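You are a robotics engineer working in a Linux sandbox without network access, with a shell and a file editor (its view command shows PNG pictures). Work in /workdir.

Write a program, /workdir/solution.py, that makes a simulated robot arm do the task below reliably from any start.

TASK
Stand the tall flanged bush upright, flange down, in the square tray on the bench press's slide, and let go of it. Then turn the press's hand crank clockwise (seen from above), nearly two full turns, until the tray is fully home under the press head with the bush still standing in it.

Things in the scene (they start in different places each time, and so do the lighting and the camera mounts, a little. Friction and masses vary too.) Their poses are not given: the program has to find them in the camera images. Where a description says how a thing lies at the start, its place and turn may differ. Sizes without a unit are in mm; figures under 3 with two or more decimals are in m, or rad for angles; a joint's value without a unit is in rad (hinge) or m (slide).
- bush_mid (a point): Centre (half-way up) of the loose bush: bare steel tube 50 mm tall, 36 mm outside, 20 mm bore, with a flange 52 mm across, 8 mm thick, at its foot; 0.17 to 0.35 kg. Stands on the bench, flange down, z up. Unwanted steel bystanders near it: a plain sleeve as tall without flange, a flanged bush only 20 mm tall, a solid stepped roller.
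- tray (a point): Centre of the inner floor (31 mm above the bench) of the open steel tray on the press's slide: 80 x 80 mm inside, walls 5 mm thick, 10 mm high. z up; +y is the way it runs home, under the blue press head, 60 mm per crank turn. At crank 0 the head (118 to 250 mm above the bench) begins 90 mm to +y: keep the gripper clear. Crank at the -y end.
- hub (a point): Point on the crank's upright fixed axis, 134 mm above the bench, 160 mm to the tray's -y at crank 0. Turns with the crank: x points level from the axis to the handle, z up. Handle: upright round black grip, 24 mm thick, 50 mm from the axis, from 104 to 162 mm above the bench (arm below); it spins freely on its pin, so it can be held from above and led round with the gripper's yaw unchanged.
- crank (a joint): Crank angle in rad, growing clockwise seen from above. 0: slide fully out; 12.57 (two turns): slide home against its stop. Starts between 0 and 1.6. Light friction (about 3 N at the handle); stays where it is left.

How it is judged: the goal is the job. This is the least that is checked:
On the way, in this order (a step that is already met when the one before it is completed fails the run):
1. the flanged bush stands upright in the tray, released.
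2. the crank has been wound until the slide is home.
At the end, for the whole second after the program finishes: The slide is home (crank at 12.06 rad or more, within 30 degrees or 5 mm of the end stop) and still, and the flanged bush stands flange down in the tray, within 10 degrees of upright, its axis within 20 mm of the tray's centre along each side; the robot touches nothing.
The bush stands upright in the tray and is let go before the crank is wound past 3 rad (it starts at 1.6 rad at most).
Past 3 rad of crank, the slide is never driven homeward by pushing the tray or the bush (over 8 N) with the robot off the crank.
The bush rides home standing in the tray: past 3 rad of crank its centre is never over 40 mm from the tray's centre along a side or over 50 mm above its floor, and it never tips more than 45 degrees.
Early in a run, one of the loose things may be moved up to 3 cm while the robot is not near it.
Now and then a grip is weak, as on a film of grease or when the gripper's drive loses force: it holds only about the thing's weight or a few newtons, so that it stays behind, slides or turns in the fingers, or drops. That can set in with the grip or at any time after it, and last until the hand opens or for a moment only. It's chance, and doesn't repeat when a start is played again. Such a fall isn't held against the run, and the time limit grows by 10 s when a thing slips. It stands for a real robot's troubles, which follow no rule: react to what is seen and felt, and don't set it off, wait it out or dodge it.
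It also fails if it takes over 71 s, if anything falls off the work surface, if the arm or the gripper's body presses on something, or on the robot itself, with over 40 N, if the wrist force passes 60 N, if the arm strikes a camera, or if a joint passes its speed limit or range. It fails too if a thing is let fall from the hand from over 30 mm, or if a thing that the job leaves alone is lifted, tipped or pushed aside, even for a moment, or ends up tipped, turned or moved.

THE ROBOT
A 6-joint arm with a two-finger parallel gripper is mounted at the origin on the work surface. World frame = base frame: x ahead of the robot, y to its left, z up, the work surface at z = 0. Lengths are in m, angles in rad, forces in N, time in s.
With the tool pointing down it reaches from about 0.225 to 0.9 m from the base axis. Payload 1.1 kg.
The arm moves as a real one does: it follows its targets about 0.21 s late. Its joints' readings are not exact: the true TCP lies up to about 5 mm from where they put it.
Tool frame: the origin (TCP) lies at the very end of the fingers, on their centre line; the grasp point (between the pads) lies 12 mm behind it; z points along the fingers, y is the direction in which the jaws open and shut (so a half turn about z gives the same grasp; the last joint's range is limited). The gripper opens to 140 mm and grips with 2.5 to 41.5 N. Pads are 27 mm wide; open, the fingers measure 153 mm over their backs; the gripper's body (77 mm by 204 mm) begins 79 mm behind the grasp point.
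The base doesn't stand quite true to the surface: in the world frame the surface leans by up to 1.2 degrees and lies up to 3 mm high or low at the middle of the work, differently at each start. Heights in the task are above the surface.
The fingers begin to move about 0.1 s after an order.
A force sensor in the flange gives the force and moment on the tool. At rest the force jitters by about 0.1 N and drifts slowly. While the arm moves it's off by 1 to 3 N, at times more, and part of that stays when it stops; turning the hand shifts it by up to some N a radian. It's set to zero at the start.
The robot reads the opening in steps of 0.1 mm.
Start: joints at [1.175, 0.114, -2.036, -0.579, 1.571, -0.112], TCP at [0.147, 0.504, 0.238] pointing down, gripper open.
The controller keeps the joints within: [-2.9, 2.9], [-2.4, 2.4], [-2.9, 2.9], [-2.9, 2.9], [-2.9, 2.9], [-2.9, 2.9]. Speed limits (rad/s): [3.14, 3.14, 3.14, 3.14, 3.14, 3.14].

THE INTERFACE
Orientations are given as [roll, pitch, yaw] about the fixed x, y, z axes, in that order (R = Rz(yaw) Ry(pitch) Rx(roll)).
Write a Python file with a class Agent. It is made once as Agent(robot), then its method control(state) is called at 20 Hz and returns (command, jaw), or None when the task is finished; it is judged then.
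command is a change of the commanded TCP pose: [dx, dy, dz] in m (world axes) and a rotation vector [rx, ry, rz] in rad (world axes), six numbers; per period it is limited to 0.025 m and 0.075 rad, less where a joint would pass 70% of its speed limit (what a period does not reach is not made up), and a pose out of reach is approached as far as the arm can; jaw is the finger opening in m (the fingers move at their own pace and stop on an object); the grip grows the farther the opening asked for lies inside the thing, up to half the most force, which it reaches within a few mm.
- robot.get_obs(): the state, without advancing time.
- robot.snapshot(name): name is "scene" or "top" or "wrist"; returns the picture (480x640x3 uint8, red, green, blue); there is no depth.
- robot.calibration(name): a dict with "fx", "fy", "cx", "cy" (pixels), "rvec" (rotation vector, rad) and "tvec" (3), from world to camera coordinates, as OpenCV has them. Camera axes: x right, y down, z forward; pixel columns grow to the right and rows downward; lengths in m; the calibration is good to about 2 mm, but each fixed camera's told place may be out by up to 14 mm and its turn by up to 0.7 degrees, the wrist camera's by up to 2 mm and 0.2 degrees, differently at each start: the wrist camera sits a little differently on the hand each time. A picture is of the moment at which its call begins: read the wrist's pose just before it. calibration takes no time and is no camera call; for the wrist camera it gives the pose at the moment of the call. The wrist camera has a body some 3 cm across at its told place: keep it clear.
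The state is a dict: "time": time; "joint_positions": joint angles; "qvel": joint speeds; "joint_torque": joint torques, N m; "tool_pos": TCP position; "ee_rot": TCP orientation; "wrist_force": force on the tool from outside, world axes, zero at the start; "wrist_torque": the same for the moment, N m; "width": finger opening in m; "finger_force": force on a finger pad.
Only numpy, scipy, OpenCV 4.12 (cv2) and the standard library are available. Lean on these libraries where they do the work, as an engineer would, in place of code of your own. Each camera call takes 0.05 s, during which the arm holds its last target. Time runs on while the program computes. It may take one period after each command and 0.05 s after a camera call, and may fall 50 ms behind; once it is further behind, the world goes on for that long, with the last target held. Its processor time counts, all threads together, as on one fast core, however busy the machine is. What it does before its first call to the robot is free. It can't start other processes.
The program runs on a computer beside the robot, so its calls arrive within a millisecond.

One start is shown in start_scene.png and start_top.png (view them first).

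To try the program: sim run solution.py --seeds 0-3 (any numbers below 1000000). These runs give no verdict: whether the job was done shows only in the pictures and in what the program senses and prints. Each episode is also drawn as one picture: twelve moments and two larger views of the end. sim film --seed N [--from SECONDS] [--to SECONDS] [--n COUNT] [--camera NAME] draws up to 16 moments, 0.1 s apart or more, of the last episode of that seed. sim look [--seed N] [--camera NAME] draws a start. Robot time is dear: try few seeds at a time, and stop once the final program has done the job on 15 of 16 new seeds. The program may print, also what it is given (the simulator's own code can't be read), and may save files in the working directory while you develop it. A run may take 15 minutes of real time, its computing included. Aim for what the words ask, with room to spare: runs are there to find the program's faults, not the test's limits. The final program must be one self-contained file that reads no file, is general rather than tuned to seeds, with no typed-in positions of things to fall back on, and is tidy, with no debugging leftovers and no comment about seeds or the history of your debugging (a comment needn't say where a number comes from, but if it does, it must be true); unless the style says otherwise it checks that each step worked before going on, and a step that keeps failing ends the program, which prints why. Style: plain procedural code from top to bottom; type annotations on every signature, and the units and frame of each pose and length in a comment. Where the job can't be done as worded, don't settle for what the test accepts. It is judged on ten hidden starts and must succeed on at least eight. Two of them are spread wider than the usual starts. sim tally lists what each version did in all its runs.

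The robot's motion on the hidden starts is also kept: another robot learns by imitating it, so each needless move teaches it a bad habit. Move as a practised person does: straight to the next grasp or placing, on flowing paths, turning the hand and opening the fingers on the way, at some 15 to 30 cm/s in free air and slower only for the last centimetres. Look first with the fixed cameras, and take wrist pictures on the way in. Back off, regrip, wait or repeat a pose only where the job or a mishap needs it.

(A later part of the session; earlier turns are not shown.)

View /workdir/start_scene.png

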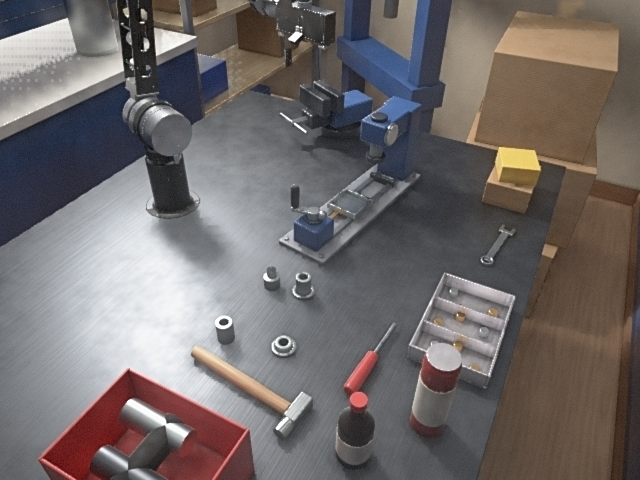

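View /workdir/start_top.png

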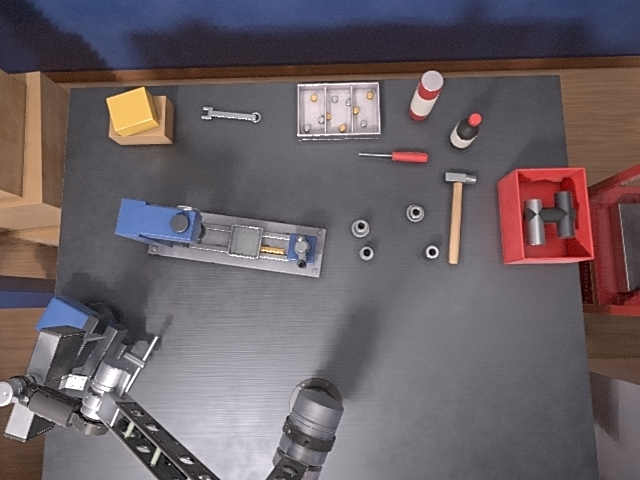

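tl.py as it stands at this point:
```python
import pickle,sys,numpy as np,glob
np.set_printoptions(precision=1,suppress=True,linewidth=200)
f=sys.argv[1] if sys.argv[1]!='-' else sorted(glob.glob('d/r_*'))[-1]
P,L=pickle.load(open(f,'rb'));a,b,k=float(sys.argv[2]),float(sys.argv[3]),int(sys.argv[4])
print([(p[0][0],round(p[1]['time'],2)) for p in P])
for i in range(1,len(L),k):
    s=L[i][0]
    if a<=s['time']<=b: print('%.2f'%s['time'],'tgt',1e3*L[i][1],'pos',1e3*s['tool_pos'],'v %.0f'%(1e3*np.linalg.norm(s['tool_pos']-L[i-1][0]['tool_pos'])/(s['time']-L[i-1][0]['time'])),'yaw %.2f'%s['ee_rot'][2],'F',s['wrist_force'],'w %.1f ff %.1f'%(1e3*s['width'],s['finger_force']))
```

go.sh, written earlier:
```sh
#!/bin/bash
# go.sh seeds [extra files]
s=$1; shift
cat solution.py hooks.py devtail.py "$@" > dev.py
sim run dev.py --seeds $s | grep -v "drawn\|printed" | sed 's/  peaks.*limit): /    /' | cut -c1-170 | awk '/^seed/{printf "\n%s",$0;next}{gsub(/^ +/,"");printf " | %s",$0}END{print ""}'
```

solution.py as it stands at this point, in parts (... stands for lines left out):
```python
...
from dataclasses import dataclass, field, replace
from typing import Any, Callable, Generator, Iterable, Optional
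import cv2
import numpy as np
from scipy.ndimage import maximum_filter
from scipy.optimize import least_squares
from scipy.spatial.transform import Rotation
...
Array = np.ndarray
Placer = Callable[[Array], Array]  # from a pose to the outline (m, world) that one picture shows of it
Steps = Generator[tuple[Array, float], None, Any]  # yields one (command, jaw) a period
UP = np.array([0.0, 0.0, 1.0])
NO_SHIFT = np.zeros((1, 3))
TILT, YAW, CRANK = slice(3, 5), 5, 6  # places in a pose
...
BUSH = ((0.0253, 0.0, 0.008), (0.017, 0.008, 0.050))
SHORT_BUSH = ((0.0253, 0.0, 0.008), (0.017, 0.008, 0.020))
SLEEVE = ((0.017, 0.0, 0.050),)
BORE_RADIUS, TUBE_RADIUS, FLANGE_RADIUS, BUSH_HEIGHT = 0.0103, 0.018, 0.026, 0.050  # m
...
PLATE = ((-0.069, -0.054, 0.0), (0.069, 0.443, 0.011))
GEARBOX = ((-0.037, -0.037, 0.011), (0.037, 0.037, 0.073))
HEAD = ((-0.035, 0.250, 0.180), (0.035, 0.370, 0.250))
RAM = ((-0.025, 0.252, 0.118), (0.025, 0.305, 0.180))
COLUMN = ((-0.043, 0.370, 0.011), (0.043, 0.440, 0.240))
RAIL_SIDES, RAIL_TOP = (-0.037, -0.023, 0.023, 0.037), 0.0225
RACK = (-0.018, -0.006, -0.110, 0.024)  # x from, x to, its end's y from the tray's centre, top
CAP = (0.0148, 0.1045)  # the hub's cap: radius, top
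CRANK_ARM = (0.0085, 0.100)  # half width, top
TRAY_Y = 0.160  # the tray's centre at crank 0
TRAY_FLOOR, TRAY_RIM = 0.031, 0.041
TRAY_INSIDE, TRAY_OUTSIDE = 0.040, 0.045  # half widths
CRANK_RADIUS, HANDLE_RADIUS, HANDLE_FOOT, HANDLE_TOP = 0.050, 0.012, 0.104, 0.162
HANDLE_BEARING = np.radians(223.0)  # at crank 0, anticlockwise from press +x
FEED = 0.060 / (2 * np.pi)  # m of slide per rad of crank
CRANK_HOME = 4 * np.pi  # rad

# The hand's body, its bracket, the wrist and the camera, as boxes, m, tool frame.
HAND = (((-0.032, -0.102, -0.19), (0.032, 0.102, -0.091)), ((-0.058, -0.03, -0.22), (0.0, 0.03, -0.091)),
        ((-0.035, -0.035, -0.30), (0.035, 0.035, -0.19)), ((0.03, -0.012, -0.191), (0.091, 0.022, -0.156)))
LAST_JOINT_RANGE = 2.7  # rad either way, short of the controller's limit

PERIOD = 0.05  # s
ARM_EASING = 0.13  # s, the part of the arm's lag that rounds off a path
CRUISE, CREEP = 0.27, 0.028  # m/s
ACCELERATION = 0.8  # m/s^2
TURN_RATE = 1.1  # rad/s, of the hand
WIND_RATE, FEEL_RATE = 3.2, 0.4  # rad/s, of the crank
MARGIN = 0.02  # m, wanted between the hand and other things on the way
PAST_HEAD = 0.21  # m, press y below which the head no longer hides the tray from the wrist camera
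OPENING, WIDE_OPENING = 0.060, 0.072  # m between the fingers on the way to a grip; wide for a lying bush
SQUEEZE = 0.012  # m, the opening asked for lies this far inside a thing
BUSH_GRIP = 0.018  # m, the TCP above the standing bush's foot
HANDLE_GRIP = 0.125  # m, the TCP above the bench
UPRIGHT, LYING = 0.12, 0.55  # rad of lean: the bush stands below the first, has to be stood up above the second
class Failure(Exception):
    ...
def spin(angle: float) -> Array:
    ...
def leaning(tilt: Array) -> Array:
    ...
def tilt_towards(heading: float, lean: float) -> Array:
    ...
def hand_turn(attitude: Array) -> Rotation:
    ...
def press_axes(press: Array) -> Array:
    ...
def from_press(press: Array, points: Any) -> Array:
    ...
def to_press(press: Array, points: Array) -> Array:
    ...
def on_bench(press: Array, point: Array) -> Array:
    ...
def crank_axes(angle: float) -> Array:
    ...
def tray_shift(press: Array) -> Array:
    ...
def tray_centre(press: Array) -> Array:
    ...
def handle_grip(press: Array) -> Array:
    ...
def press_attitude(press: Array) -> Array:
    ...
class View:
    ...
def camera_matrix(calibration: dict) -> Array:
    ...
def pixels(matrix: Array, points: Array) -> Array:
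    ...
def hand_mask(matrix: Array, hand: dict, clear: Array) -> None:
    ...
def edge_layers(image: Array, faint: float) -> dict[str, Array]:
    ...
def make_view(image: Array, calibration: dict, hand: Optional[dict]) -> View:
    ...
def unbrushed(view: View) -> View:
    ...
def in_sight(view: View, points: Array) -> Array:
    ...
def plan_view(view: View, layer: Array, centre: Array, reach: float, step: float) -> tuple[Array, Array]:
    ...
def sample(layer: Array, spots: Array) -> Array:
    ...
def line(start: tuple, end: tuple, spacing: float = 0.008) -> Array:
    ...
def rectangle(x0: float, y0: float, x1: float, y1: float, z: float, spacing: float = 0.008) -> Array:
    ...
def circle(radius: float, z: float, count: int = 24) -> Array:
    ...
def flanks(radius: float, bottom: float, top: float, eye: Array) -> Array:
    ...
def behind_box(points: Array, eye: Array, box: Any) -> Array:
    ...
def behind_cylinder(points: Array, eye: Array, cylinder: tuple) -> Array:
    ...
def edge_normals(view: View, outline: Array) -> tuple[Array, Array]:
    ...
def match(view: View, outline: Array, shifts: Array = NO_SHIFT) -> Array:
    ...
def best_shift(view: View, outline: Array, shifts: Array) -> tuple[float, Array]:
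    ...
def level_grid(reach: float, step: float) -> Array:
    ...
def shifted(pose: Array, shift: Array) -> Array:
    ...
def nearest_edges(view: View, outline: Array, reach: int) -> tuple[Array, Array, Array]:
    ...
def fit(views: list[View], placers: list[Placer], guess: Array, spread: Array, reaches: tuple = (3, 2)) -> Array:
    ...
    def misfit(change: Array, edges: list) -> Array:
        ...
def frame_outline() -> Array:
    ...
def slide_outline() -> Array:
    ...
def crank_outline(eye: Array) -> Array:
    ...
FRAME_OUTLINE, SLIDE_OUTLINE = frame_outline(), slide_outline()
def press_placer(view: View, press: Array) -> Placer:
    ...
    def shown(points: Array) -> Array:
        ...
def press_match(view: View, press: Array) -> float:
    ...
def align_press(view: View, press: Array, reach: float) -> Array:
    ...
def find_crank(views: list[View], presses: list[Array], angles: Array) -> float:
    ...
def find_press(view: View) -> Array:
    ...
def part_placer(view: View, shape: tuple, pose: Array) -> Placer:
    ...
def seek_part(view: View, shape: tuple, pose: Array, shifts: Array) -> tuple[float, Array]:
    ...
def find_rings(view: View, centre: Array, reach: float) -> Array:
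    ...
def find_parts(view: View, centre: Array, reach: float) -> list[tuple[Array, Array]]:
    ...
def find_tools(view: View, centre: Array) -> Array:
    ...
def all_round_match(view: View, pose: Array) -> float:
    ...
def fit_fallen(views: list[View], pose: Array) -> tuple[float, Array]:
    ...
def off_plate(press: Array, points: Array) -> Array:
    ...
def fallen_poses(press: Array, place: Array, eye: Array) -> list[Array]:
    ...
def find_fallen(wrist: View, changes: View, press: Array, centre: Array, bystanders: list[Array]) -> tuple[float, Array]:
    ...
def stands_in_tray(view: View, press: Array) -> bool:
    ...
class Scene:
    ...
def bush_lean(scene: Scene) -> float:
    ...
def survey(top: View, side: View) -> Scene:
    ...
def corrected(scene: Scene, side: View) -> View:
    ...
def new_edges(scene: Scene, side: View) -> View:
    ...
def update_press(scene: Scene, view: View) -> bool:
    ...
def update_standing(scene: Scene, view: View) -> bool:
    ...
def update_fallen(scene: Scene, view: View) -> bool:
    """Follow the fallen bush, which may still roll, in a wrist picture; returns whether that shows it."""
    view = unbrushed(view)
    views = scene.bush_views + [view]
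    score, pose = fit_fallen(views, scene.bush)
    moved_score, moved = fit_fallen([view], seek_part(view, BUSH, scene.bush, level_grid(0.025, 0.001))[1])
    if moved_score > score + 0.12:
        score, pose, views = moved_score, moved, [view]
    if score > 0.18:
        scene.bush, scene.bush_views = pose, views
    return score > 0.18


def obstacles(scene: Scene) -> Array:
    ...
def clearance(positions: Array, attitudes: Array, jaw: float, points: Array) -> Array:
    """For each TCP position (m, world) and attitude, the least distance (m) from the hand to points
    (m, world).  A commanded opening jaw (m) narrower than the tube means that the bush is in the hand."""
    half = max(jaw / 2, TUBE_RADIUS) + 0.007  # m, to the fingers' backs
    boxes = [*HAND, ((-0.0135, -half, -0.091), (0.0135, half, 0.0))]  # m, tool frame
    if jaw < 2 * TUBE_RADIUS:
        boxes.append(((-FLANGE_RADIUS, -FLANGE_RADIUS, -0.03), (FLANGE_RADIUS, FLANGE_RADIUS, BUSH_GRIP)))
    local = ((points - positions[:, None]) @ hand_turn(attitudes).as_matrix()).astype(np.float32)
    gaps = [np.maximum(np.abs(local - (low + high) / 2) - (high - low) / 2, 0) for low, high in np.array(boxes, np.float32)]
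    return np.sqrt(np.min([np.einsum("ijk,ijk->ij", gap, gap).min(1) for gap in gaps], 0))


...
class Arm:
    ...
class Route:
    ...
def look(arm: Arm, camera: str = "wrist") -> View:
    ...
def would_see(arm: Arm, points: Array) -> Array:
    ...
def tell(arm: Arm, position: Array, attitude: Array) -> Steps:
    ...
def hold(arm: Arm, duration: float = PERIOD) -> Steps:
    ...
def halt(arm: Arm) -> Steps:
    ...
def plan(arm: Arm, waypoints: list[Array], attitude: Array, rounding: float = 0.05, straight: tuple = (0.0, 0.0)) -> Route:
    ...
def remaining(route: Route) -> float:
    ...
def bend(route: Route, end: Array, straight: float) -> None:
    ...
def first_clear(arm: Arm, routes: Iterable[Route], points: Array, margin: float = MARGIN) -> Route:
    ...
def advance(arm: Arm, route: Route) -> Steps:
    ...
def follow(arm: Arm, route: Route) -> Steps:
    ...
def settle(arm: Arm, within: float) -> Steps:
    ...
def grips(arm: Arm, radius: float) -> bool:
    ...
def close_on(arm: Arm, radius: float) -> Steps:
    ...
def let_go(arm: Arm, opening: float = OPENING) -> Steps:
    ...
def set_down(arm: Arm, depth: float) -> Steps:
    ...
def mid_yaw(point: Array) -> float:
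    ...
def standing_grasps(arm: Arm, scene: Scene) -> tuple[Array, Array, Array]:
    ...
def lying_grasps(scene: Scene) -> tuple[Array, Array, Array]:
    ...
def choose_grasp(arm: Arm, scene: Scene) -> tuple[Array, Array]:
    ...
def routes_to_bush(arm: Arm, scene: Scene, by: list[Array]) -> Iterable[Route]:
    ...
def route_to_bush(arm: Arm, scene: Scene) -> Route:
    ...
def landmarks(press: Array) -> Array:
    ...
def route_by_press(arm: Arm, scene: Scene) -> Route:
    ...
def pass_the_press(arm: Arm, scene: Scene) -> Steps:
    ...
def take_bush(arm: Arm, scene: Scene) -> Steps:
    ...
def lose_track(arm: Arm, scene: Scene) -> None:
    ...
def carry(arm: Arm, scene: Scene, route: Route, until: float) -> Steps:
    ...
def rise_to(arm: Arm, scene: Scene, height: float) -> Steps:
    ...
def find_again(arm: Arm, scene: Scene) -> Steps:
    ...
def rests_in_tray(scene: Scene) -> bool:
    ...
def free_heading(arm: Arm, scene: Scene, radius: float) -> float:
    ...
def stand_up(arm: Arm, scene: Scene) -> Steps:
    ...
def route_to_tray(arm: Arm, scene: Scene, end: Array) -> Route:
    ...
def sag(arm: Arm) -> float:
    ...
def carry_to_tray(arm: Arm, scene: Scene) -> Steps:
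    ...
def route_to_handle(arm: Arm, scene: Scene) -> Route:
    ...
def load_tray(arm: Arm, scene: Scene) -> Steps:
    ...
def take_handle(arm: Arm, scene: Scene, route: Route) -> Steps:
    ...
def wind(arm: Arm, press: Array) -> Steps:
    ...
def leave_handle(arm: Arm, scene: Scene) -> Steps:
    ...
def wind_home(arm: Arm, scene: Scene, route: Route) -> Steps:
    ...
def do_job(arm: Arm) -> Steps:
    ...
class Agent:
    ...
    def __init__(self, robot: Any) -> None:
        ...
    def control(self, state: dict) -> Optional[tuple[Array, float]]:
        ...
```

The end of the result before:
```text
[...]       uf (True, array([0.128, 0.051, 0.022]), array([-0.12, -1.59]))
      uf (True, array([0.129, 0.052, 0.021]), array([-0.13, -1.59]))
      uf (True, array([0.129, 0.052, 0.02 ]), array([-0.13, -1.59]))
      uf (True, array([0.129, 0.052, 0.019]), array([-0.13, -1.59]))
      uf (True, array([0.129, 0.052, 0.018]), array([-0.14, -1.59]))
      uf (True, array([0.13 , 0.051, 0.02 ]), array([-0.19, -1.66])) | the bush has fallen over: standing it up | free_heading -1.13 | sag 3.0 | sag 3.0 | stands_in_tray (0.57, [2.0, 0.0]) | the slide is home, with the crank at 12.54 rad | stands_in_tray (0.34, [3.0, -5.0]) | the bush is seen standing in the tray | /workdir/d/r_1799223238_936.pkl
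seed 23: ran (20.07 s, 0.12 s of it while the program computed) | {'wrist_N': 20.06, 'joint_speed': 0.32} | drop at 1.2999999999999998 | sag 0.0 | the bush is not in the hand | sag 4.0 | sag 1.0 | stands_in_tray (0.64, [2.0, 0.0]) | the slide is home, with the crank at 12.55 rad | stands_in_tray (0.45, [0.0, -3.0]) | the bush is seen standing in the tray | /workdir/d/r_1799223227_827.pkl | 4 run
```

```bash
cd /workdir; sim film --seed 22 --from 6 --to 23 --n 16; python3 tl.py d/r_1799223238_936.pkl 6 22 5
```

```text
picture: /workdir/pics/part_0_22.png
[('t', 0.0), ('s', 0.05), ('w', 1.76), ('w', 2.11), ('w', 2.91), ('w', 3.21), ('w', 4.96), ('w', 6.41), ('w', 7.21), ('s', 7.26), ('w', 8.33), ('w', 8.38), ('w', 8.48), ('w', 8.78), ('w', 9.13), ('w', 9.48), ('w', 18.03), ('w', 18.08), ('w', 18.33), ('w', 19.93), ('w', 21.68), ('w', 23.53), ('w', 23.83), ('w', 24.03), ('w', 30.28), ('s', 30.33), ('t', 30.38), ('s', 30.43), ('w', 30.48)]
6.01 tgt [559.6  94.4 104.5] pos [560.9  92.3  93.5] v 29 yaw -1.49 F [ 2.1  3.3 -0.4] w 58.5 ff 0.0
6.26 tgt [559.6  94.4 125.9] pos [559.3  94.1 107.8] v 113 yaw -1.49 F [2.8 3.4 0.1] w 60.0 ff 0.0
6.56 tgt [559.6  94.4 132.5] pos [560.1  94.9 125.9] v 13 yaw -1.49 F [ 2.6  2.8 -0.1] w 60.0 ff 0.0
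6.81 tgt [559.6  94.4 179.8] pos [559.1  95.  136.3] v 96 yaw -1.49 F [ 2.9  2.  -0.9] w 60.0 ff 0.0
7.06 tgt [559.6  94.4 205.6] pos [560.6  95.2 179.6] v 185 yaw -1.49 F [ 2.6  2.5 -0.7] w 60.0 ff 0.0
8.58 tgt [556.8  95.1 182.5] pos [560.4  95.2 206.6] v 8 yaw -1.47 F [2.5 2.8 0.2] w 64.8 ff 0.0
8.88 tgt [553.9  95.9 150.2] pos [557.4  95.8 179.6] v 108 yaw -1.21 F [2.4 2.6 1.1] w 72.0 ff 0.0
9.13 tgt [552.8  96.2 117.5] pos [555.5  96.4 152.9] v 115 yaw -0.94 F [1.8 3.2 0.8] w 72.0 ff 0.0
9.43 tgt [552.5  96.5  89.7] pos [554.6  96.8 120.5] v 119 yaw -0.61 F [1.8 3.1 0.4] w 72.0 ff 0.0
9.73 tgt [553.8  96.4  50. ] pos [554.7  97.1  87.6] v 116 yaw -0.29 F [-0.7  2.5  0.9] w 72.0 ff 0.0
9.98 tgt [553.8  96.4   9.1] pos [556.2  97.2  49.9] v 186 yaw -0.11 F [1.1 2.3 1. ] w 72.0 ff 0.0
10.23 tgt [553.8  96.4   5.5] pos [554.7  97.1  14.7] v 82 yaw -0.09 F [ 0.7  3.3 -0.4] w 72.0 ff 0.0
10.48 tgt [553.8  96.4   5.5] pos [554.8  97.1   8.1] v 8 yaw -0.08 F [0.2 2.6 0.2] w 48.4 ff 0.0
10.73 tgt [553.8  96.4  17.5] pos [555.   97.3   7.7] v 0 yaw -0.08 F [-1.1  2.4  4.8] w 35.1 ff 20.2
10.98 tgt [553.8  96.4  74.5] pos [551.4  97.   20.3] v 130 yaw -0.08 F [ 0.2  2.5 -4.3] w 35.1 ff 20.2
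11.23 tgt [553.8  96.4 142. ] pos [552.4  97.1  74.7] v 256 yaw -0.08 F [-0.4  2.4 -3.6] w 35.1 ff 20.2
11.48 tgt [543.6  87.3 200.1] pos [552.8  97.1 140.8] v 267 yaw -0.08 F [ 1.4  2.1 -3.9] w 35.1 ff 20.2
11.73 tgt [501.7  50.1 216.9] pos [540.6  86.3 196.3] v 213 yaw -0.08 F [ 1.1  3.4 -3.2] w 35.1 ff 20.2
11.98 tgt [451.2   5.3 217.4] pos [500.5  50.3 215.5] v 256 yaw -0.16 F [-0.5  2.  -2.6] w 35.1 ff 20.2
12.23 tgt [400.7 -39.6 217.8] pos [450.9   6.  217.8] v 269 yaw -0.28 F [-0.1  3.1 -3.5] w 35.1 ff 20.2
12.48 tgt [350.3 -84.4 218.2] pos [400.6 -39.  218.5] v 270 yaw -0.40 F [-1.3  2.9 -1.8] w 35.1 ff 20.2
12.73 tgt [ 299.8 -129.2  218.7] pos [350.3 -83.9 218.9] v 269 yaw -0.53 F [ 1.3  3.5 -2.7] w 35.1 ff 20.2
12.98 tgt [ 249.4 -174.   219.1] pos [ 300.2 -128.8  219.3] v 269 yaw -0.65 F [ 1.5  3.5 -2.6] w 35.1 ff 20.2
13.23 tgt [ 198.9 -218.9  219.5] pos [ 250.3 -173.5  219.5] v 268 yaw -0.78 F [ 1.9  3.  -3.2] w 35.1 ff 20.2
13.48 tgt [ 150.1 -262.2  214.2] pos [ 200.4 -218.2  219.8] v 268 yaw -0.90 F [ 1.3  2.8 -3.3] w 35.1 ff 20.2
13.73 tgt [ 130.4 -279.8  172.1] pos [ 154.9 -258.9  211.9] v 218 yaw -1.02 F [ 1.2  3.2 -2.1] w 35.1 ff 20.2
13.98 tgt [ 130.4 -279.8  124. ] pos [ 134.7 -277.3  170. ] v 225 yaw -1.11 F [ 2.6  2.2 -3.4] w 35.1 ff 20.2
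14.23 tgt [ 130.4 -279.7  113.3] pos [ 131.2 -277.2  128. ] v 106 yaw -1.13 F [ 1.5  3.5 -3. ] w 35.1 ff 20.2
14.48 tgt [ 130.4 -279.7  100.6] pos [ 130.1 -277.1  112.8] v 49 yaw -1.13 F [ 1.7  4.3 -2.4] w 35.1 ff 20.2
14.73 tgt [ 130.4 -279.7   87.8] pos [ 130.7 -278.7  100.5] v 50 yaw -1.13 F [ 0.9  4.  -2.4] w 35.1 ff 20.2
14.98 tgt [ 130.4 -279.7   75.1] pos [ 130.7 -278.9   88.1] v 49 yaw -1.13 F [ 2.   4.7 -1.6] w 35.1 ff 20.2
15.23 tgt [ 130.4 -279.7   52.9] pos [ 130.8 -279.2   75.4] v 55 yaw -1.13 F [ 1.8  3.3 -1. ] w 35.1 ff 20.2
15.48 tgt [ 130.4 -279.7   47.8] pos [ 130.8 -279.1   55.4] v 64 yaw -1.13 F [ 1.4  3.5 -1.3] w 35.1 ff 20.2
15.73 tgt [ 130.4 -279.7   42.2] pos [ 130.8 -279.1   49.6] v 13 yaw -1.13 F [ 1.9  3.3 -0.5] w 35.1 ff 20.2
15.98 tgt [ 130.4 -279.7   35.2] pos [ 130.9 -279.3   43.2] v 29 yaw -1.13 F [ 1.6  3.5 -0.8] w 35.1 ff 20.2
16.23 tgt [ 130.4 -279.7   39. ] pos [ 130.5 -279.5   38.2] v 5 yaw -1.13 F [ 3.   2.4 18.8] w 34.8 ff 20.4
16.48 tgt [ 130.4 -279.7   39. ] pos [ 130.9 -279.7   38.8] v 6 yaw -1.14 F [1.9 3.6 2.5] w 67.1 ff 0.0
16.73 tgt [ 133.4 -286.1   48.7] pos [ 130.8 -279.1   39.7] v 5 yaw -1.13 F [1.7 3.5 2.6] w 72.0 ff 0.0
16.98 tgt [ 139.4 -298.9   68.6] pos [ 134.2 -286.5   50.7] v 97 yaw -1.13 F [1.2 2.8 1.1] w 72.0 ff 0.0
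17.23 tgt [ 142.8 -306.2   87.5] pos [ 140.6 -298.8   69.4] v 86 yaw -1.13 F [0.9 3.3 2.4] w 72.0 ff 0.0
17.48 tgt [ 142.5 -305.7  107.9] pos [ 144.  -305.7   88.7] v 82 yaw -1.13 F [1.5 3.3 0.1] w 72.0 ff 0.0
17.73 tgt [ 139.9 -299.9  127.3] pos [ 143.8 -305.5  108.9] v 81 yaw -1.13 F [2.9 2.8 0.3] w 72.0 ff 0.0
17.98 tgt [ 139.5 -299.1  130.2] pos [ 141.3 -300.2  126. ] v 56 yaw -1.13 F [ 1.3  3.5 -0.1] w 72.0 ff 0.0
18.33 tgt [ 144.1 -309.3   78.1] pos [ 141.5 -302.   126.5] v 68 yaw -1.17 F [1.9 3.7 0.7] w 60.0 ff 0.0
18.63 tgt [ 143.8 -309.5   27.5] pos [ 144.6 -311.1   81.4] v 219 yaw -1.38 F [ 2.7  2.2 -0.3] w 60.0 ff 0.0
18.88 tgt [ 143.8 -309.6   17.4] pos [ 144.1 -309.7   34.2] v 134 yaw -1.47 F [ 2.5  2.9 -0.4] w 60.0 ff 0.0
19.13 tgt [ 143.8 -309.6   17.4] pos [ 144.  -309.6   22.1] v 11 yaw -1.48 F [2.5 3.1 0.6] w 55.3 ff 0.0
19.38 tgt [ 143.8 -309.6   29.4] pos [ 144.2 -309.7   21.6] v 0 yaw -1.48 F [1.7 4.2 4. ] w 36.4 ff 20.7
19.63 tgt [ 146.2 -304.4   73.9] pos [ 143.1 -305.9   34.9] v 121 yaw -1.48 F [ 2.   3.2 -3.3] w 36.4 ff 20.7
19.88 tgt [ 169.3 -256.7   92.6] pos [ 148.8 -299.4   74.9] v 170 yaw -1.48 F [ 2.3  1.1 -2.7] w 36.4 ff 20.7
20.18 tgt [ 204.6 -183.8   95.4] pos [ 176.  -245.3   95.5] v 273 yaw -1.48 F [ 2.6  2.2 -4.4] w 36.4 ff 20.7
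20.43 tgt [ 234.  -123.1   95. ] pos [ 206.1 -183.1   98.1] v 272 yaw -1.48 F [ 1.2  3.7 -3.4] w 36.4 ff 20.7
20.68 tgt [263.8 -62.5  94.7] pos [ 235.3 -122.6   97.8] v 267 yaw -1.48 F [ 3.2  2.6 -2.8] w 36.4 ff 20.7
20.93 tgt [297.9  -4.3  94.3] pos [263.7 -62.2  96.9] v 265 yaw -1.48 F [ 1.2  3.5 -3.1] w 36.4 ff 20.7
21.18 tgt [336.9  50.8  93.9] pos [297.5  -5.2  96.7] v 266 yaw -1.48 F [ 3.4  2.9 -3.3] w 36.4 ff 20.7
21.43 tgt [377.  105.   93.4] pos [336.3  49.6  96.7] v 268 yaw -1.48 F [ 1.9  2.  -3.2] w 36.4 ff 20.7
21.68 tgt [423.7 168.1  91.1] pos [376.1 103.9  96.2] v 270 yaw -1.48 F [ 2.7  2.2 -3.9] w 36.4 ff 20.7
21.98 tgt [444.7 196.5  72.7] pos [421.8 165.4  92.7] v 257 yaw -1.48 F [ 3.6  3.4 -2.9] w 36.4 ff 20.7
```

View /workdir/pics/part_0_22.png

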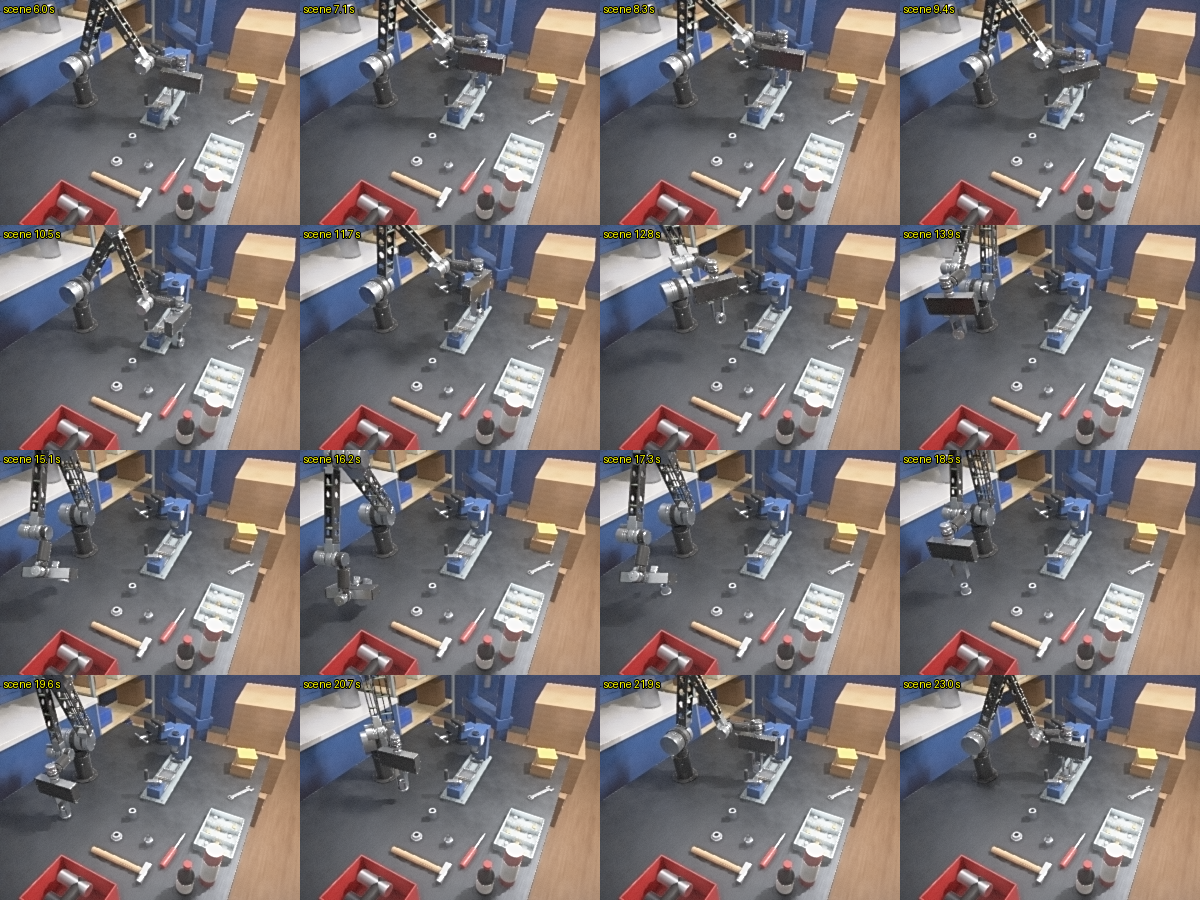

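```bash
cd /workdir; python3 - <<'E'
s=open('solution.py').read()
def rep(a,b):
    global s
    assert s.count(a)>=1,a
    s=s.replace(a,b)
rep('''    local = ((points - positions[:, None]) @ hand_turn(attitudes).as_matrix()).astype(np.float32)
    gaps = [np.maximum(np.abs(local - (low + high) / 2) - (high - low) / 2, 0) for low, high in np.array(boxes, np.float32)]
    return np.sqrt(np.min([np.einsum("ijk,ijk->ij", gap, gap).min(1) for gap in gaps], 0))
''','''    turns = hand_turn(attitudes)
    local = ((points - positions[:, None]) @ turns.as_matrix()).astype(np.float32)
    outside = [np.maximum(np.abs(local - (low + high) / 2) - (high - low) / 2, 0) for low, high in np.array(boxes, np.float32)]
    gaps = [np.sqrt(np.einsum("ijk,ijk->ij", each, each).min(1)) for each in outside]
    inward = turns.inv().apply(-positions * [1, 1, 0]) * [1, 1, 0]  # tool frame: the wrist's link runs this way
    inward /= np.linalg.norm(inward, axis=1, keepdims=True)
    gaps += [np.linalg.norm(local - (along * inward - WRIST_BACK * UP)[:, None], axis=2).min(1) - WRIST_RADIUS
             for along in WRIST_LINK]
    return np.min(gaps, 0)
''')
rep("LAST_JOINT_RANGE =","""# The link before the wrist, as balls: how far behind the TCP, how far towards the base, and their radius; m.
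WRIST_BACK, WRIST_LINK, WRIST_RADIUS = 0.26, (0.07, 0.14), 0.05
LAST_JOINT_RANGE =""")
rep('''    if score > 0.18:
        scene.bush, scene.bush_views = pose, views
    return score > 0.18
''','''    if score < 0.18:
        return False
    resting = on_bench(scene.press, pose[:3])[2] + FLANGE_RADIUS * np.sin(np.linalg.norm(pose[TILT]))  # m, world
    scene.bush, scene.bush_views = shifted(pose, max(resting - pose[2], 0.0) * UP), views
    return True
''')
open('solution.py','w').write(s)
E
cat > inject2.py <<'E'

_C=Agent
class Agent(_C):
    t1=None;over=False
    def control(s,st):
        o=_C.control(s,st)
        if s.t1 is None and st['finger_force']>10 and st['width']<0.027 and st['tool_pos'][2]>0.11 and s.arm.jaw<0.015:
            d,s.jw,s.du=MODES[int(s.rec.pics[0][3][::7,::7].sum()//3)%len(MODES)];s.t1=st['time']+d;print('handle fault',d,s.jw,s.du)
        if o is not None and s.t1 is not None and not s.over and s.t1<=st['time']<s.t1+s.du:
            if o[1]>0.03: s.over=True
            else: o=(o[0],s.jw)
        return o
E
echo "DROP=[1.5,1.7,1.9,2.1,2.3];MODES=[(0.0,0.0240,9),(1.0,0.0236,9),(1.5,0.028,.5),(0.6,0.05,.4),(3.0,0.025,9),(2.2,0.026,.3),(3.4,0.04,.5)]" > d1.py; mv d/r_* d/old; ./go.sh 50-57 inject.py inject2.py d1.py | sed 's/ | update_fallen (True[^|]*)//g'
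```

```text

seed 50: ran (34.98 s, 1.97 s of it while the program computed) | {'wrist_N': 26.22, 'joint_speed': 0.21} | drop at 2.3 | sag 7.0 | sag 7.0 | the bush is not in the hand | find_fallen (0.91, array([0.01 , 0.176, 0.026]), array([0.01, 0.02])) | sag 0.0 | sag 2.0 | stands_in_tray (0.59, [2.0, -3.0]) | handle fault 1.0 0.0236 9 | the crank is only at 12.36 rad: taking the handle again | the crank is only at 12.27 rad: taking the handle again | the crank is only at 11.58 rad: taking the handle again | the crank is only at 10.12 rad: taking the handle again | the slide is home, with the crank at 12.98 rad | stands_in_tray (0.23, [-12.0, 15.0]) | the bush is not seen standing in the tray; the hand may hide it from the scene camera | /workdir/d/r_1799223331_576.pkl
seed 51: ran (21.96 s, 0.11 s of it while the program computed) | {'wrist_N': 17.76, 'joint_speed': 0.32} | drop at 1.7000000000000002 | sag 3.0 | the bush is not in the hand | sag 0.0 | sag 1.0 | stands_in_tray (0.56, [3.0, 0.0]) | handle fault 0.6 0.05 0.4 | the crank is only at 3.01 rad: taking the handle again | the slide is home, with the crank at 12.53 rad | stands_in_tray (0.46, [1.0, 1.0]) | the bush is seen standing in the tray | /workdir/d/r_1799223305_390.pkl
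seed 52: ran (21.18 s, 1.98 s of it while the program computed) | {'wrist_N': 53.03, 'joint_speed': 0.31} | drop at 1.9000000000000004 | sag 4.0 | sag 6.0 | the bush is not in the hand | find_fallen (0.95, array([0.015, 0.167, 0.032]), array([ 0.02, -0.  ])) | handle fault 3.4 0.04 0.5 | the crank is only at 10.42 rad: taking the handle again | the slide is home, with the crank at 12.53 rad | stands_in_tray (0.35, [14.0, 1.0]) | the bush is seen standing in the tray | /workdir/d/r_1799223304_518.pkl
seed 53: ran (15.87 s, 0.12 s of it while the program computed) | {'wrist_N': 24.49, 'joint_speed': 0.22} | drop at 2.3 | sag 2.0 | sag 2.0 | stands_in_tray (0.52, [3.0, 3.0]) | handle fault 1.5 0.028 0.5 | the slide is home, with the crank at 12.54 rad | stands_in_tray (0.43, [0.0, 14.0]) | the bush is seen standing in the tray | /workdir/d/r_1799223298_427.pkl
seed 54: ran (32.87 s, 1.62 s of it while the program computed) | {'wrist_N': 31.33, 'joint_speed': 0.41} | drop at 1.5 | sag 6.0 | the bush is not in the hand | find_fallen (0.64, array([0.11 , 0.008, 0.036]), array([ 0.89, -1.47])) | the bush has fallen over: standing it up | free_heading -1.05 | sag 2.0 | sag 2.0 | stands_in_tray (0.46, [3.0, 0.0]) | handle fault 1.5 0.028 0.5 | the slide is home, with the crank at 12.53 rad | stands_in_tray (0.37, [1.0, 8.0]) | the bush is seen standing in the tray | /workdir/d/r_1799223347_462.pkl
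seed 55: ran (36.49 s, 0.69 s of it while the program computed) | {'wrist_N': 17.29, 'joint_speed': 0.41} | drop at 2.3 | sag 2.0 | sag 30.0 | the bush is not in the hand | find_fallen (0.47, array([0.129, 0.179, 0.029]), array([1.32, 1.17])) | the bush has fallen over: standing it up | free_heading -1.13 | sag 0.0 | sag 0.0 | stands_in_tray (0.53, [2.0, 0.0]) | handle fault 2.2 0.026 0.3 | the slide is home, with the crank at 12.53 rad | stands_in_tray (0.4, [1.0, -2.0]) | the bush is seen standing in the tray | /workdir/d/r_1799223345_686.pkl
seed 56: ran (19.21 s, 0.11 s of it while the program computed) | {'wrist_N': 21.39, 'joint_speed': 0.25} | drop at 2.3 | sag 3.0 | sag 3.0 | stands_in_tray (0.49, [-1.0, 3.0]) | handle fault 2.2 0.026 0.3 | the crank is only at 7.13 rad: taking the handle again | the slide is home, with the crank at 12.54 rad | stands_in_tray (0.21, [0.0, 9.0]) | the bush is not seen standing in the tray; the hand may hide it from the scene camera | /workdir/d/r_1799223327_660.pkl
seed 57: stopped at 10.07 s: the force at the wrist passed 60 N (10.07 s, 0.69 s of it while the program computed) | {'wrist_N': 61.56, 'joint_speed': 0.2} | drop at 1.5 | sag 4.0 | the bush is not in the hand | find_fallen (0.46, array([-0.151, -0.006,  0.002]), array([0.05, 0.05])) | update_fallen (False, array([-0.157, -0.003,  0.006]), array([0.13, 0.18])) | 8 run
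```

```bash
cd /workdir && wc -l solution.py && sed -n 1,420p solution.py
```

```bash
cd /workdir && sed -n 420,800p solution.py
```

```bash
cd /workdir && sed -n 800,1200p solution.py
```

```bash
cd /workdir && cat go.sh hooks.py devtail.py inject.py inject2.py d1.py tl.py pp.py; ls d; sim tally
```

```text
1308 solution.py
"""Stand the tall flanged bush in the press's tray, then wind the tray home with the crank.

The fixed cameras give a first estimate of the press and the bush; wrist pictures taken on the move
refine it.  Everything is found by laying wire-frame outlines on the pictures' edges.  The job itself
is do_job, at the end of the file.

Units are m, rad, s and N unless a comment says otherwise.  Frames:
  world: the robot's base frame.
  tool:  origin at the TCP, z along the fingers, y the way the jaws move; the camera is on its +x side.
  press: origin on the bench under the crank's axis, z up, +y the way the tray runs home.
  part:  origin at the centre of a turned part's foot, z along its axis.
A tilt is the x and y of a level rotation vector (rad, world) that leans something from upright.
  press pose: origin (m, world), tilt, yaw (rad, world), crank angle (rad).
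  part pose:  foot (m, world), tilt.
  attitude:   the hand's tilt from pointing down, and the yaw of tool x (rad, world, not wrapped).
"""
from dataclasses import dataclass, field, replace
from typing import Any, Callable, Generator, Iterable, Optional

import cv2
import numpy as np
from scipy.ndimage import maximum_filter
from scipy.optimize import least_squares
from scipy.spatial.transform import Rotation

cv2.setNumThreads(1)

Array = np.ndarray
Placer = Callable[[Array], Array]  # from a pose to the outline (m, world) that one picture shows of it
Steps = Generator[tuple[Array, float], None, Any]  # yields one (command, jaw) a period

UP = np.array([0.0, 0.0, 1.0])
NO_SHIFT = np.zeros((1, 3))
TILT, YAW, CRANK = slice(3, 5), 5, 6  # places in a pose

# Turned parts, as stacks of cylinders (radius, bottom, top), m, part frame.  The radii are those of the
# edges that show in pictures, a little inside the nominal ones.
BUSH = ((0.0253, 0.0, 0.008), (0.017, 0.008, 0.050))
SHORT_BUSH = ((0.0253, 0.0, 0.008), (0.017, 0.008, 0.020))
SLEEVE = ((0.017, 0.0, 0.050),)
BORE_RADIUS, TUBE_RADIUS, FLANGE_RADIUS, BUSH_HEIGHT = 0.0103, 0.018, 0.026, 0.050  # m

# The press, m, press frame.  Boxes are (low corner, high corner).
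PLATE = ((-0.069, -0.054, 0.0), (0.069, 0.443, 0.011))
GEARBOX = ((-0.037, -0.037, 0.011), (0.037, 0.037, 0.073))
HEAD = ((-0.035, 0.250, 0.180), (0.035, 0.370, 0.250))
RAM = ((-0.025, 0.252, 0.118), (0.025, 0.305, 0.180))
COLUMN = ((-0.043, 0.370, 0.011), (0.043, 0.440, 0.240))
RAIL_SIDES, RAIL_TOP = (-0.037, -0.023, 0.023, 0.037), 0.0225
RACK = (-0.018, -0.006, -0.110, 0.024)  # x from, x to, its end's y from the tray's centre, top
CAP = (0.0148, 0.1045)  # the hub's cap: radius, top
CRANK_ARM = (0.0085, 0.100)  # half width, top
TRAY_Y = 0.160  # the tray's centre at crank 0
TRAY_FLOOR, TRAY_RIM = 0.031, 0.041
TRAY_INSIDE, TRAY_OUTSIDE = 0.040, 0.045  # half widths
CRANK_RADIUS, HANDLE_RADIUS, HANDLE_FOOT, HANDLE_TOP = 0.050, 0.012, 0.104, 0.162
HANDLE_BEARING = np.radians(223.0)  # at crank 0, anticlockwise from press +x
FEED = 0.060 / (2 * np.pi)  # m of slide per rad of crank
CRANK_HOME = 4 * np.pi  # rad

# The hand's body, its bracket, the wrist and the camera, as boxes, m, tool frame.
HAND = (((-0.032, -0.102, -0.19), (0.032, 0.102, -0.091)), ((-0.058, -0.03, -0.22), (0.0, 0.03, -0.091)),
        ((-0.035, -0.035, -0.30), (0.035, 0.035, -0.19)), ((0.03, -0.012, -0.191), (0.091, 0.022, -0.156)))
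# The link before the wrist, as balls: how far behind the TCP, how far towards the base, and their radius; m.
WRIST_BACK, WRIST_LINK, WRIST_RADIUS = 0.26, (0.07, 0.14), 0.05
LAST_JOINT_RANGE = 2.7  # rad either way, short of the controller's limit

PERIOD = 0.05  # s
ARM_EASING = 0.13  # s, the part of the arm's lag that rounds off a path
CRUISE, CREEP = 0.27, 0.028  # m/s
ACCELERATION = 0.8  # m/s^2
TURN_RATE = 1.1  # rad/s, of the hand
WIND_RATE, FEEL_RATE = 3.2, 0.4  # rad/s, of the crank
MARGIN = 0.02  # m, wanted between the hand and other things on the way
PAST_HEAD = 0.21  # m, press y below which the head no longer hides the tray from the wrist camera
OPENING, WIDE_OPENING = 0.060, 0.072  # m between the fingers on the way to a grip; wide for a lying bush
SQUEEZE = 0.012  # m, the opening asked for lies this far inside a thing
BUSH_GRIP = 0.018  # m, the TCP above the standing bush's foot
HANDLE_GRIP = 0.125  # m, the TCP above the bench
UPRIGHT, LYING = 0.12, 0.55  # rad of lean: the bush stands below the first, has to be stood up above the second


class Failure(Exception):
    """A step that did not work and is not worth another try."""


# ---------------------------------------------------------------- frames

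def spin(angle: float) -> Array:
    """Matrix of a turn (rad) about z."""
    return cv2.Rodrigues(angle * UP)[0]


def leaning(tilt: Array) -> Array:
    """Matrix of a tilt."""
    return cv2.Rodrigues(np.array([tilt[0], tilt[1], 0.0]))[0]


def tilt_towards(heading: float, lean: float) -> Array:
    """The tilt that leans a thing's top by lean (rad) towards a heading (rad, world)."""
    return lean * np.array([-np.sin(heading), np.cos(heading)])


def hand_turn(attitude: Array) -> Rotation:
    """Tool orientation (world) of an attitude, or of each in a table."""
    return Rotation.from_rotvec(attitude * [1, 1, 0]) * Rotation.from_rotvec(attitude * UP) * Rotation.from_rotvec([np.pi, 0, 0])


def press_axes(press: Array) -> Array:
    """Matrix that turns press directions into world directions."""
    return leaning(press[TILT]) @ spin(press[YAW])


def from_press(press: Array, points: Any) -> Array:
    """Points (m, press frame) in the world frame."""
    return np.asarray(points) @ press_axes(press).T + press[:3]


def to_press(press: Array, points: Array) -> Array:
    """Points (m, world) in the press frame."""
    return (points - press[:3]) @ press_axes(press)


def on_bench(press: Array, point: Array) -> Array:
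    """The place on the bench below a point (both m, world)."""
    return from_press(press, to_press(press, point) * [1, 1, 0])


def crank_axes(angle: float) -> Array:
    """Matrix from crank directions (x towards the handle) to press directions at a crank angle (rad)."""
    return spin(HANDLE_BEARING - angle)


def tray_shift(press: Array) -> Array:
    """The point on the bench under the tray's centre (m, press frame)."""
    return np.array([0, TRAY_Y + FEED * press[CRANK], 0])


def tray_centre(press: Array) -> Array:
    """Centre of the tray's floor (m, world)."""
    return from_press(press, tray_shift(press) + TRAY_FLOOR * UP)


def handle_grip(press: Array) -> Array:
    """The TCP's place (m, world) for holding the handle."""
    return from_press(press, crank_axes(press[CRANK]) @ [CRANK_RADIUS, 0, HANDLE_GRIP])


def press_attitude(press: Array) -> Array:
    """The attitude that has the hand's body across the press and its camera away from the head."""
    return np.r_[press[TILT], press[YAW] - np.pi / 2]


# ---------------------------------------------------------------- pictures

@dataclass
class View:
    """One picture and the pose of its camera."""
    image: Array  # RGB
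    matrix: Array  # 3 x 4, from world (m) to pixels
    eye: Array  # the camera's place, m, world
    clear: Array  # True where the robot's own hand does not hide the scene
    grad_x: Array  # colour gradients, grey levels per pixel
    grad_y: Array
    grain: Array  # edge direction as (cos, sin) of twice its normal's angle, fading out on weak edges


def camera_matrix(calibration: dict) -> Array:
    """The 3 x 4 matrix from world (m) to pixels."""
    lens = np.array([[calibration["fx"], 0, calibration["cx"]], [0, calibration["fy"], calibration["cy"]], [0, 0, 1]])
    return lens @ np.c_[cv2.Rodrigues(np.asarray(calibration["rvec"], float))[0], np.ravel(calibration["tvec"])]


def pixels(matrix: Array, points: Array) -> Array:
    """Pixel positions of points (m, world)."""
    seen = points @ matrix[:, :3].T + matrix[:, 3]
    return seen[..., :2] / np.maximum(seen[..., 2:], 1e-3)


def hand_mask(matrix: Array, hand: dict, clear: Array) -> None:
    """Blank the pixels of clear that the hand hides in a wrist picture taken in the robot state hand."""
    half = hand["width"] / 2  # m
    boxes = [((-0.04, -0.2, -0.092), (0.004, 0.2, -0.091))]  # the body, then fingers and their slides; m, tool frame
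    for side in (-1, 1):
        boxes.append(((-0.014, side * (half - 0.001), -0.09), (0.014, side * (half + 0.008), 0.001)))
        boxes.append(((-0.014, side * half, -0.09), (0.006, side * (half + 0.042), -0.079)))
    tool = Rotation.from_euler("xyz", hand["ee_rot"])
    for box in boxes:
        corners = tool.apply(np.array(np.meshgrid(*zip(*box))).reshape(3, -1).T) + hand["tool_pos"]
        cv2.fillConvexPoly(clear, cv2.convexHull(pixels(matrix, corners).astype(np.int32)), 0)


def edge_layers(image: Array, faint: float) -> dict[str, Array]:
    """A view's gradient and grain layers; an edge of faint grey levels per pixel counts half."""
    smooth = cv2.GaussianBlur(image, (3, 3), 0.6)
    grad_x = cv2.Sobel(smooth, cv2.CV_32F, 1, 0, scale=1 / 8)
    grad_y = cv2.Sobel(smooth, cv2.CV_32F, 0, 1, scale=1 / 8)
    mean = np.full((1, 3), 1 / 3, np.float32)
    xx, yy, xy = (cv2.transform(a * b, mean) for a, b in ((grad_x, grad_x), (grad_y, grad_y), (grad_x, grad_y)))
    strength = xx + yy + faint ** 2
    return {"grad_x": grad_x, "grad_y": grad_y, "grain": cv2.merge([(xx - yy) / strength, 2 * xy / strength])}


def make_view(image: Array, calibration: dict, hand: Optional[dict]) -> View:
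    """Prepare a picture; hand is the robot's state for a wrist picture, else None."""
    matrix = camera_matrix(calibration)
    clear = np.zeros(image.shape[:2], np.uint8)
    clear[3:-3, 3:-3] = 1
    if hand is not None:
        hand_mask(matrix, hand, clear)
    return View(image, matrix, -np.linalg.solve(matrix[:, :3], matrix[:, 3]), clear > 0, **edge_layers(image, 10.0))


def unbrushed(view: View) -> View:
    """The view without the bench's brush marks and keener on faint edges, such as a lying bush has."""
    return replace(view, **edge_layers(cv2.medianBlur(view.image, 5), 4.0))


def in_sight(view: View, points: Array) -> Array:
    """Which points (m, world) fall in the picture and beside the hand."""
    column, row = np.moveaxis(np.rint(pixels(view.matrix, points)).astype(int), -1, 0)
    return view.clear[row.clip(0, view.clear.shape[0] - 1), column.clip(0, view.clear.shape[1] - 1)]


def plan_view(view: View, layer: Array, centre: Array, reach: float, step: float) -> tuple[Array, Array]:
    """Redraw a picture layer on the level square within reach (m) of centre (m, world), in cells of
    step (m).  Returns it, rows along y and columns along x, and the first cell's place (m, world)."""
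    size = int(2 * reach / step) + 1
    first = centre - [reach, reach, 0]
    to_world = np.array([[step, 0, first[0]], [0, step, first[1]], [0, 0, first[2]], [0, 0, 1]])
    flags = cv2.INTER_LINEAR | cv2.WARP_INVERSE_MAP
    return cv2.warpPerspective(layer, view.matrix @ to_world, (size, size), flags=flags), first


def sample(layer: Array, spots: Array) -> Array:
    """Values of a picture layer at a two-dimensional table of pixel positions."""
    return cv2.remap(layer, spots.astype(np.float32), None, cv2.INTER_LINEAR)


# ---------------------------------------------------------------- outlines and their fit to pictures
# An outline is an array (n, 2, 3): n edge points, each with a second point 1 mm along its edge, in m.

def line(start: tuple, end: tuple, spacing: float = 0.008) -> Array:
    """Outline of a straight edge, a point every spacing (m), in the frame of its ends (m)."""
    span = np.subtract(end, start)
    length = np.linalg.norm(span)
    count = max(2, round(length / spacing))
    points = start + np.outer((np.arange(count) + 0.5) / count, span)
    return np.stack([points, points + 0.001 * span / length], 1)


def rectangle(x0: float, y0: float, x1: float, y1: float, z: float, spacing: float = 0.008) -> Array:
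    """Outline of a level rectangle (m, in the frame of its corners)."""
    corners = [(x0, y0, z), (x1, y0, z), (x1, y1, z), (x0, y1, z)]
    return np.concatenate([line(corners[i - 1], corners[i], spacing) for i in range(4)])


def circle(radius: float, z: float, count: int = 24) -> Array:
    """Outline of a level circle about its frame's z axis (m)."""
    angle = 2 * np.pi / count * np.arange(count)[:, None] + [0, 0.001 / radius]
    return np.stack([radius * np.cos(angle), radius * np.sin(angle), np.full_like(angle, z)], -1)


def flanks(radius: float, bottom: float, top: float, eye: Array) -> Array:
    """Outline of the two sides of a cylinder about z as seen from eye (all m, the cylinder's frame)."""
    towards, spread = np.arctan2(eye[1], eye[0]), np.arccos(radius / max(np.hypot(*eye[:2]), radius))
    sides = [(radius * np.cos(angle), radius * np.sin(angle)) for angle in (towards - spread, towards + spread)]
    return np.concatenate([line((*side, bottom), (*side, top), 0.003) for side in sides])


def behind_box(points: Array, eye: Array, box: Any) -> Array:
    """Which points a box hides from eye (all m, one frame)."""
    ray = eye - points + 1e-9
    low, high = (np.add(box[0], 0.001) - points) / ray, (np.subtract(box[1], 0.001) - points) / ray
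    return np.maximum(np.minimum(low, high).max(1), 0) < np.maximum(low, high).min(1)


def behind_cylinder(points: Array, eye: Array, cylinder: tuple) -> Array:
    """Which points a cylinder (radius, bottom, top) about z hides from eye (all m, one frame)."""
    radius, bottom, top = cylinder
    ray = eye - points + 1e-9
    ends = np.sort((np.array([bottom + 0.0003, top - 0.0003]) - points[:, 2:]) / ray[:, 2:], 1)
    nearest = -(points[:, :2] * ray[:, :2]).sum(1) / (ray[:, :2] ** 2).sum(1)
    nearest = np.clip(nearest, np.maximum(ends[:, 0], 0), ends[:, 1])
    return (ends[:, 1] > 0) & (np.hypot(*(points + nearest[:, None] * ray)[:, :2].T) < radius - 0.0003)


def edge_normals(view: View, outline: Array) -> tuple[Array, Array]:
    """Pixel positions and unit normals of an outline (m, world)."""
    seen = pixels(view.matrix, outline)
    along = seen[:, 1] - seen[:, 0]
    return seen[:, 0], along[:, ::-1] * [1, -1] / (np.linalg.norm(along, axis=1, keepdims=True) + 1e-9)


def match(view: View, outline: Array, shifts: Array = NO_SHIFT) -> Array:
    """How well an outline (m, world) lies on the picture's edges, up to 1, at each shift (m, world).
    An outline of which little is in sight counts for little."""
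    if len(outline) == 0:
        return np.zeros(len(shifts))
    _, normal = edge_normals(view, outline)
    points = (outline[:, 0] @ view.matrix[:, :3].T + view.matrix[:, 3]).astype(np.float32)
    moves = (shifts @ view.matrix[:, :3].T).astype(np.float32)
    column, row, depth = (np.add.outer(moves[:, i], points[:, i]) for i in range(3))
    grain = cv2.remap(view.grain, column / depth, row / depth, cv2.INTER_LINEAR)
    wanted = np.c_[normal[:, 0] ** 2 - normal[:, 1] ** 2, 2 * normal[:, 0] * normal[:, 1]].astype(np.float32)
    return np.einsum("ij,j->i", grain.reshape(len(shifts), -1), wanted.ravel()) / max(len(outline), 45)


def best_shift(view: View, outline: Array, shifts: Array) -> tuple[float, Array]:
    """The best match of an outline (m, world) over shifts (m, world), and that shift."""
    scores = match(view, outline, shifts)
    return float(scores.max()), shifts[scores.argmax()]


def level_grid(reach: float, step: float) -> Array:
    """Level shifts (m, world) on a square grid of step (m), out to a radius of reach (m)."""
    ticks = step * np.arange(-round(reach / step), round(reach / step) + 1)
    grid = np.array(np.meshgrid(ticks, ticks, [0.0])).reshape(3, -1).T
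    return grid[np.linalg.norm(grid, axis=1) <= reach + step / 2]


def shifted(pose: Array, shift: Array) -> Array:
    """A press or part pose moved by shift (m, world)."""
    return np.r_[pose[:3] + shift, pose[3:]]


def nearest_edges(view: View, outline: Array, reach: int) -> tuple[Array, Array, Array]:
    """For each point of an outline (m, world): the pixel position of the strongest edge within reach
    (pixels) across it, the normal there and a weight from 0 to 1."""
    spot, normal = edge_normals(view, outline)
    if len(outline) == 0:
        return spot, normal, np.zeros(0)
    offsets = np.arange(-reach, reach + 0.25, 0.5)
    spots = spot[:, None] + offsets[:, None] * normal[:, None]
    across = sample(view.grad_x, spots) * normal[:, None, :1] + sample(view.grad_y, spots) * normal[:, None, 1:]
    strength = np.linalg.norm(across, axis=2)
    best = (strength * np.exp(-0.5 * (offsets / reach) ** 2)).argmax(1)
    around = np.take_along_axis(strength, (best[:, None] + np.arange(-2, 3)).clip(0, len(offsets) - 1), 1)
    offset = offsets[best] + around ** 2 @ np.arange(-1, 1.25, 0.5) / ((around ** 2).sum(1) + 1e-9)
    return spot + offset[:, None] * normal, normal, around[:, 2] / (around[:, 2] + 20.0)


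def fit(views: list[View], placers: list[Placer], guess: Array, spread: Array, reaches: tuple = (3, 2)) -> Array:
    """The pose near guess (within about spread, same units) whose outlines lie best on the pictures'
    edges, which are sought within each of reaches (pixels) in turn."""
    def misfit(change: Array, edges: list) -> Array:
        """Softened distances from the edges (pixels), then those from the guess (in spreads)."""
        pose = guess + spread * change
        gaps = np.concatenate([weight * ((pixels(view.matrix, placer(pose)[:, 0]) - spot) * normal).sum(1)
                               for view, placer, (spot, normal, weight) in zip(views, placers, edges)])
        return np.r_[gaps / (1 + (gaps / 0.7) ** 2) ** 0.25, 2 * change]

    change = np.zeros(len(guess))
    for reach in reaches:
        edges = [nearest_edges(view, placer(guess + spread * change), reach) for view, placer in zip(views, placers)]
        change = least_squares(misfit, change, args=(edges,), method="lm", ftol=1e-2, max_nfev=3 * (len(guess) + 1)).x
    return guess + spread * change


# ---------------------------------------------------------------- finding the press

def frame_outline() -> Array:
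    """Edges of the press's fixed parts (m, press frame)."""
    tops = [rectangle(*low[:2], *high, spacing) for (low, high), spacing in ((PLATE, 0.012), (GEARBOX, 0.006))]
    rails = [line((x, 0.040, RAIL_TOP), (x, 0.340, RAIL_TOP), 0.025) for x in RAIL_SIDES]
    return np.concatenate(tops + rails + [circle(*CAP)])


def slide_outline() -> Array:
    """Edges of the tray's rim and of the rack that drives it (m, press frame moved by tray_shift)."""
    rim = [rectangle(-half, -half, half, half, TRAY_RIM) for half in (TRAY_INSIDE, TRAY_OUTSIDE)]
    left, right, end, top = RACK
    rack = [line((x, end, top), (x, -0.055, top)) for x in (left, right)]
    return np.concatenate(rim + rack + [line((left, end, top), (right, end, top), 0.002)])


def crank_outline(eye: Array) -> Array:
    """Edges of the crank's arm and handle as seen from eye (both m, press frame turned by crank_axes)."""
    axis = np.array([CRANK_RADIUS, 0, 0])
    half, top = CRANK_ARM
    arm = np.concatenate([line((0.017, y, top), (0.041, y, top), 0.003) for y in (-half, half)])
    arm = arm[~behind_cylinder(arm[:, 0] - axis, eye - axis, (HANDLE_RADIUS, HANDLE_FOOT, HANDLE_TOP))]
    shoulder = circle(HANDLE_RADIUS - 0.001, HANDLE_TOP - 0.007, 16)  # the handle is rounded at its ends
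    sides = flanks(HANDLE_RADIUS - 0.0005, HANDLE_FOOT + 0.012, HANDLE_TOP - 0.008, eye - axis)
    return np.concatenate([arm, shoulder + axis, sides + axis])


FRAME_OUTLINE, SLIDE_OUTLINE = frame_outline(), slide_outline()


def press_placer(view: View, press: Array) -> Placer:
    """The placer of press poses near this one."""
    eye = to_press(press, view.eye)
    tray = tray_shift(press) + [(-TRAY_OUTSIDE, -TRAY_OUTSIDE, 0.0), (TRAY_OUTSIDE, TRAY_OUTSIDE, TRAY_RIM)]

    def shown(points: Array) -> Array:
        """Which points (m, press frame) nothing hides."""
        hidden = np.any([behind_box(points, eye, box) for box in (GEARBOX, HEAD, RAM, COLUMN, tray)], 0)
        return ~hidden & in_sight(view, from_press(press, points))

    crank = crank_outline(eye @ crank_axes(press[CRANK]))
    crank = crank[shown(crank[:, 0] @ crank_axes(press[CRANK]).T)]
    frame = FRAME_OUTLINE[shown(FRAME_OUTLINE[:, 0])]
    slide = SLIDE_OUTLINE[shown(SLIDE_OUTLINE[:, 0] + tray_shift(press))]
    return lambda pose: from_press(pose, np.concatenate([frame, slide + tray_shift(pose), crank @ crank_axes(pose[CRANK]).T]))


def press_match(view: View, press: Array) -> float:
    """How well the press at this pose agrees with the picture, up to 1."""
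    return float(match(view, press_placer(view, press)(press))[0])


def align_press(view: View, press: Array, reach: float) -> Array:
    """The press pose shifted by up to reach (m), and turned a little, to where the picture shows it."""
    placer, trials = press_placer(view, press), []
    for turn in (-0.014, 0.0, 0.014):  # rad
        pose = press + turn * np.eye(len(press))[YAW]
        score, shift = best_shift(view, placer(pose)[::2], level_grid(reach, 0.002))
        trials.append((score, shifted(pose, shift)))
    return max(trials, key=lambda trial: trial[0])[1]
```

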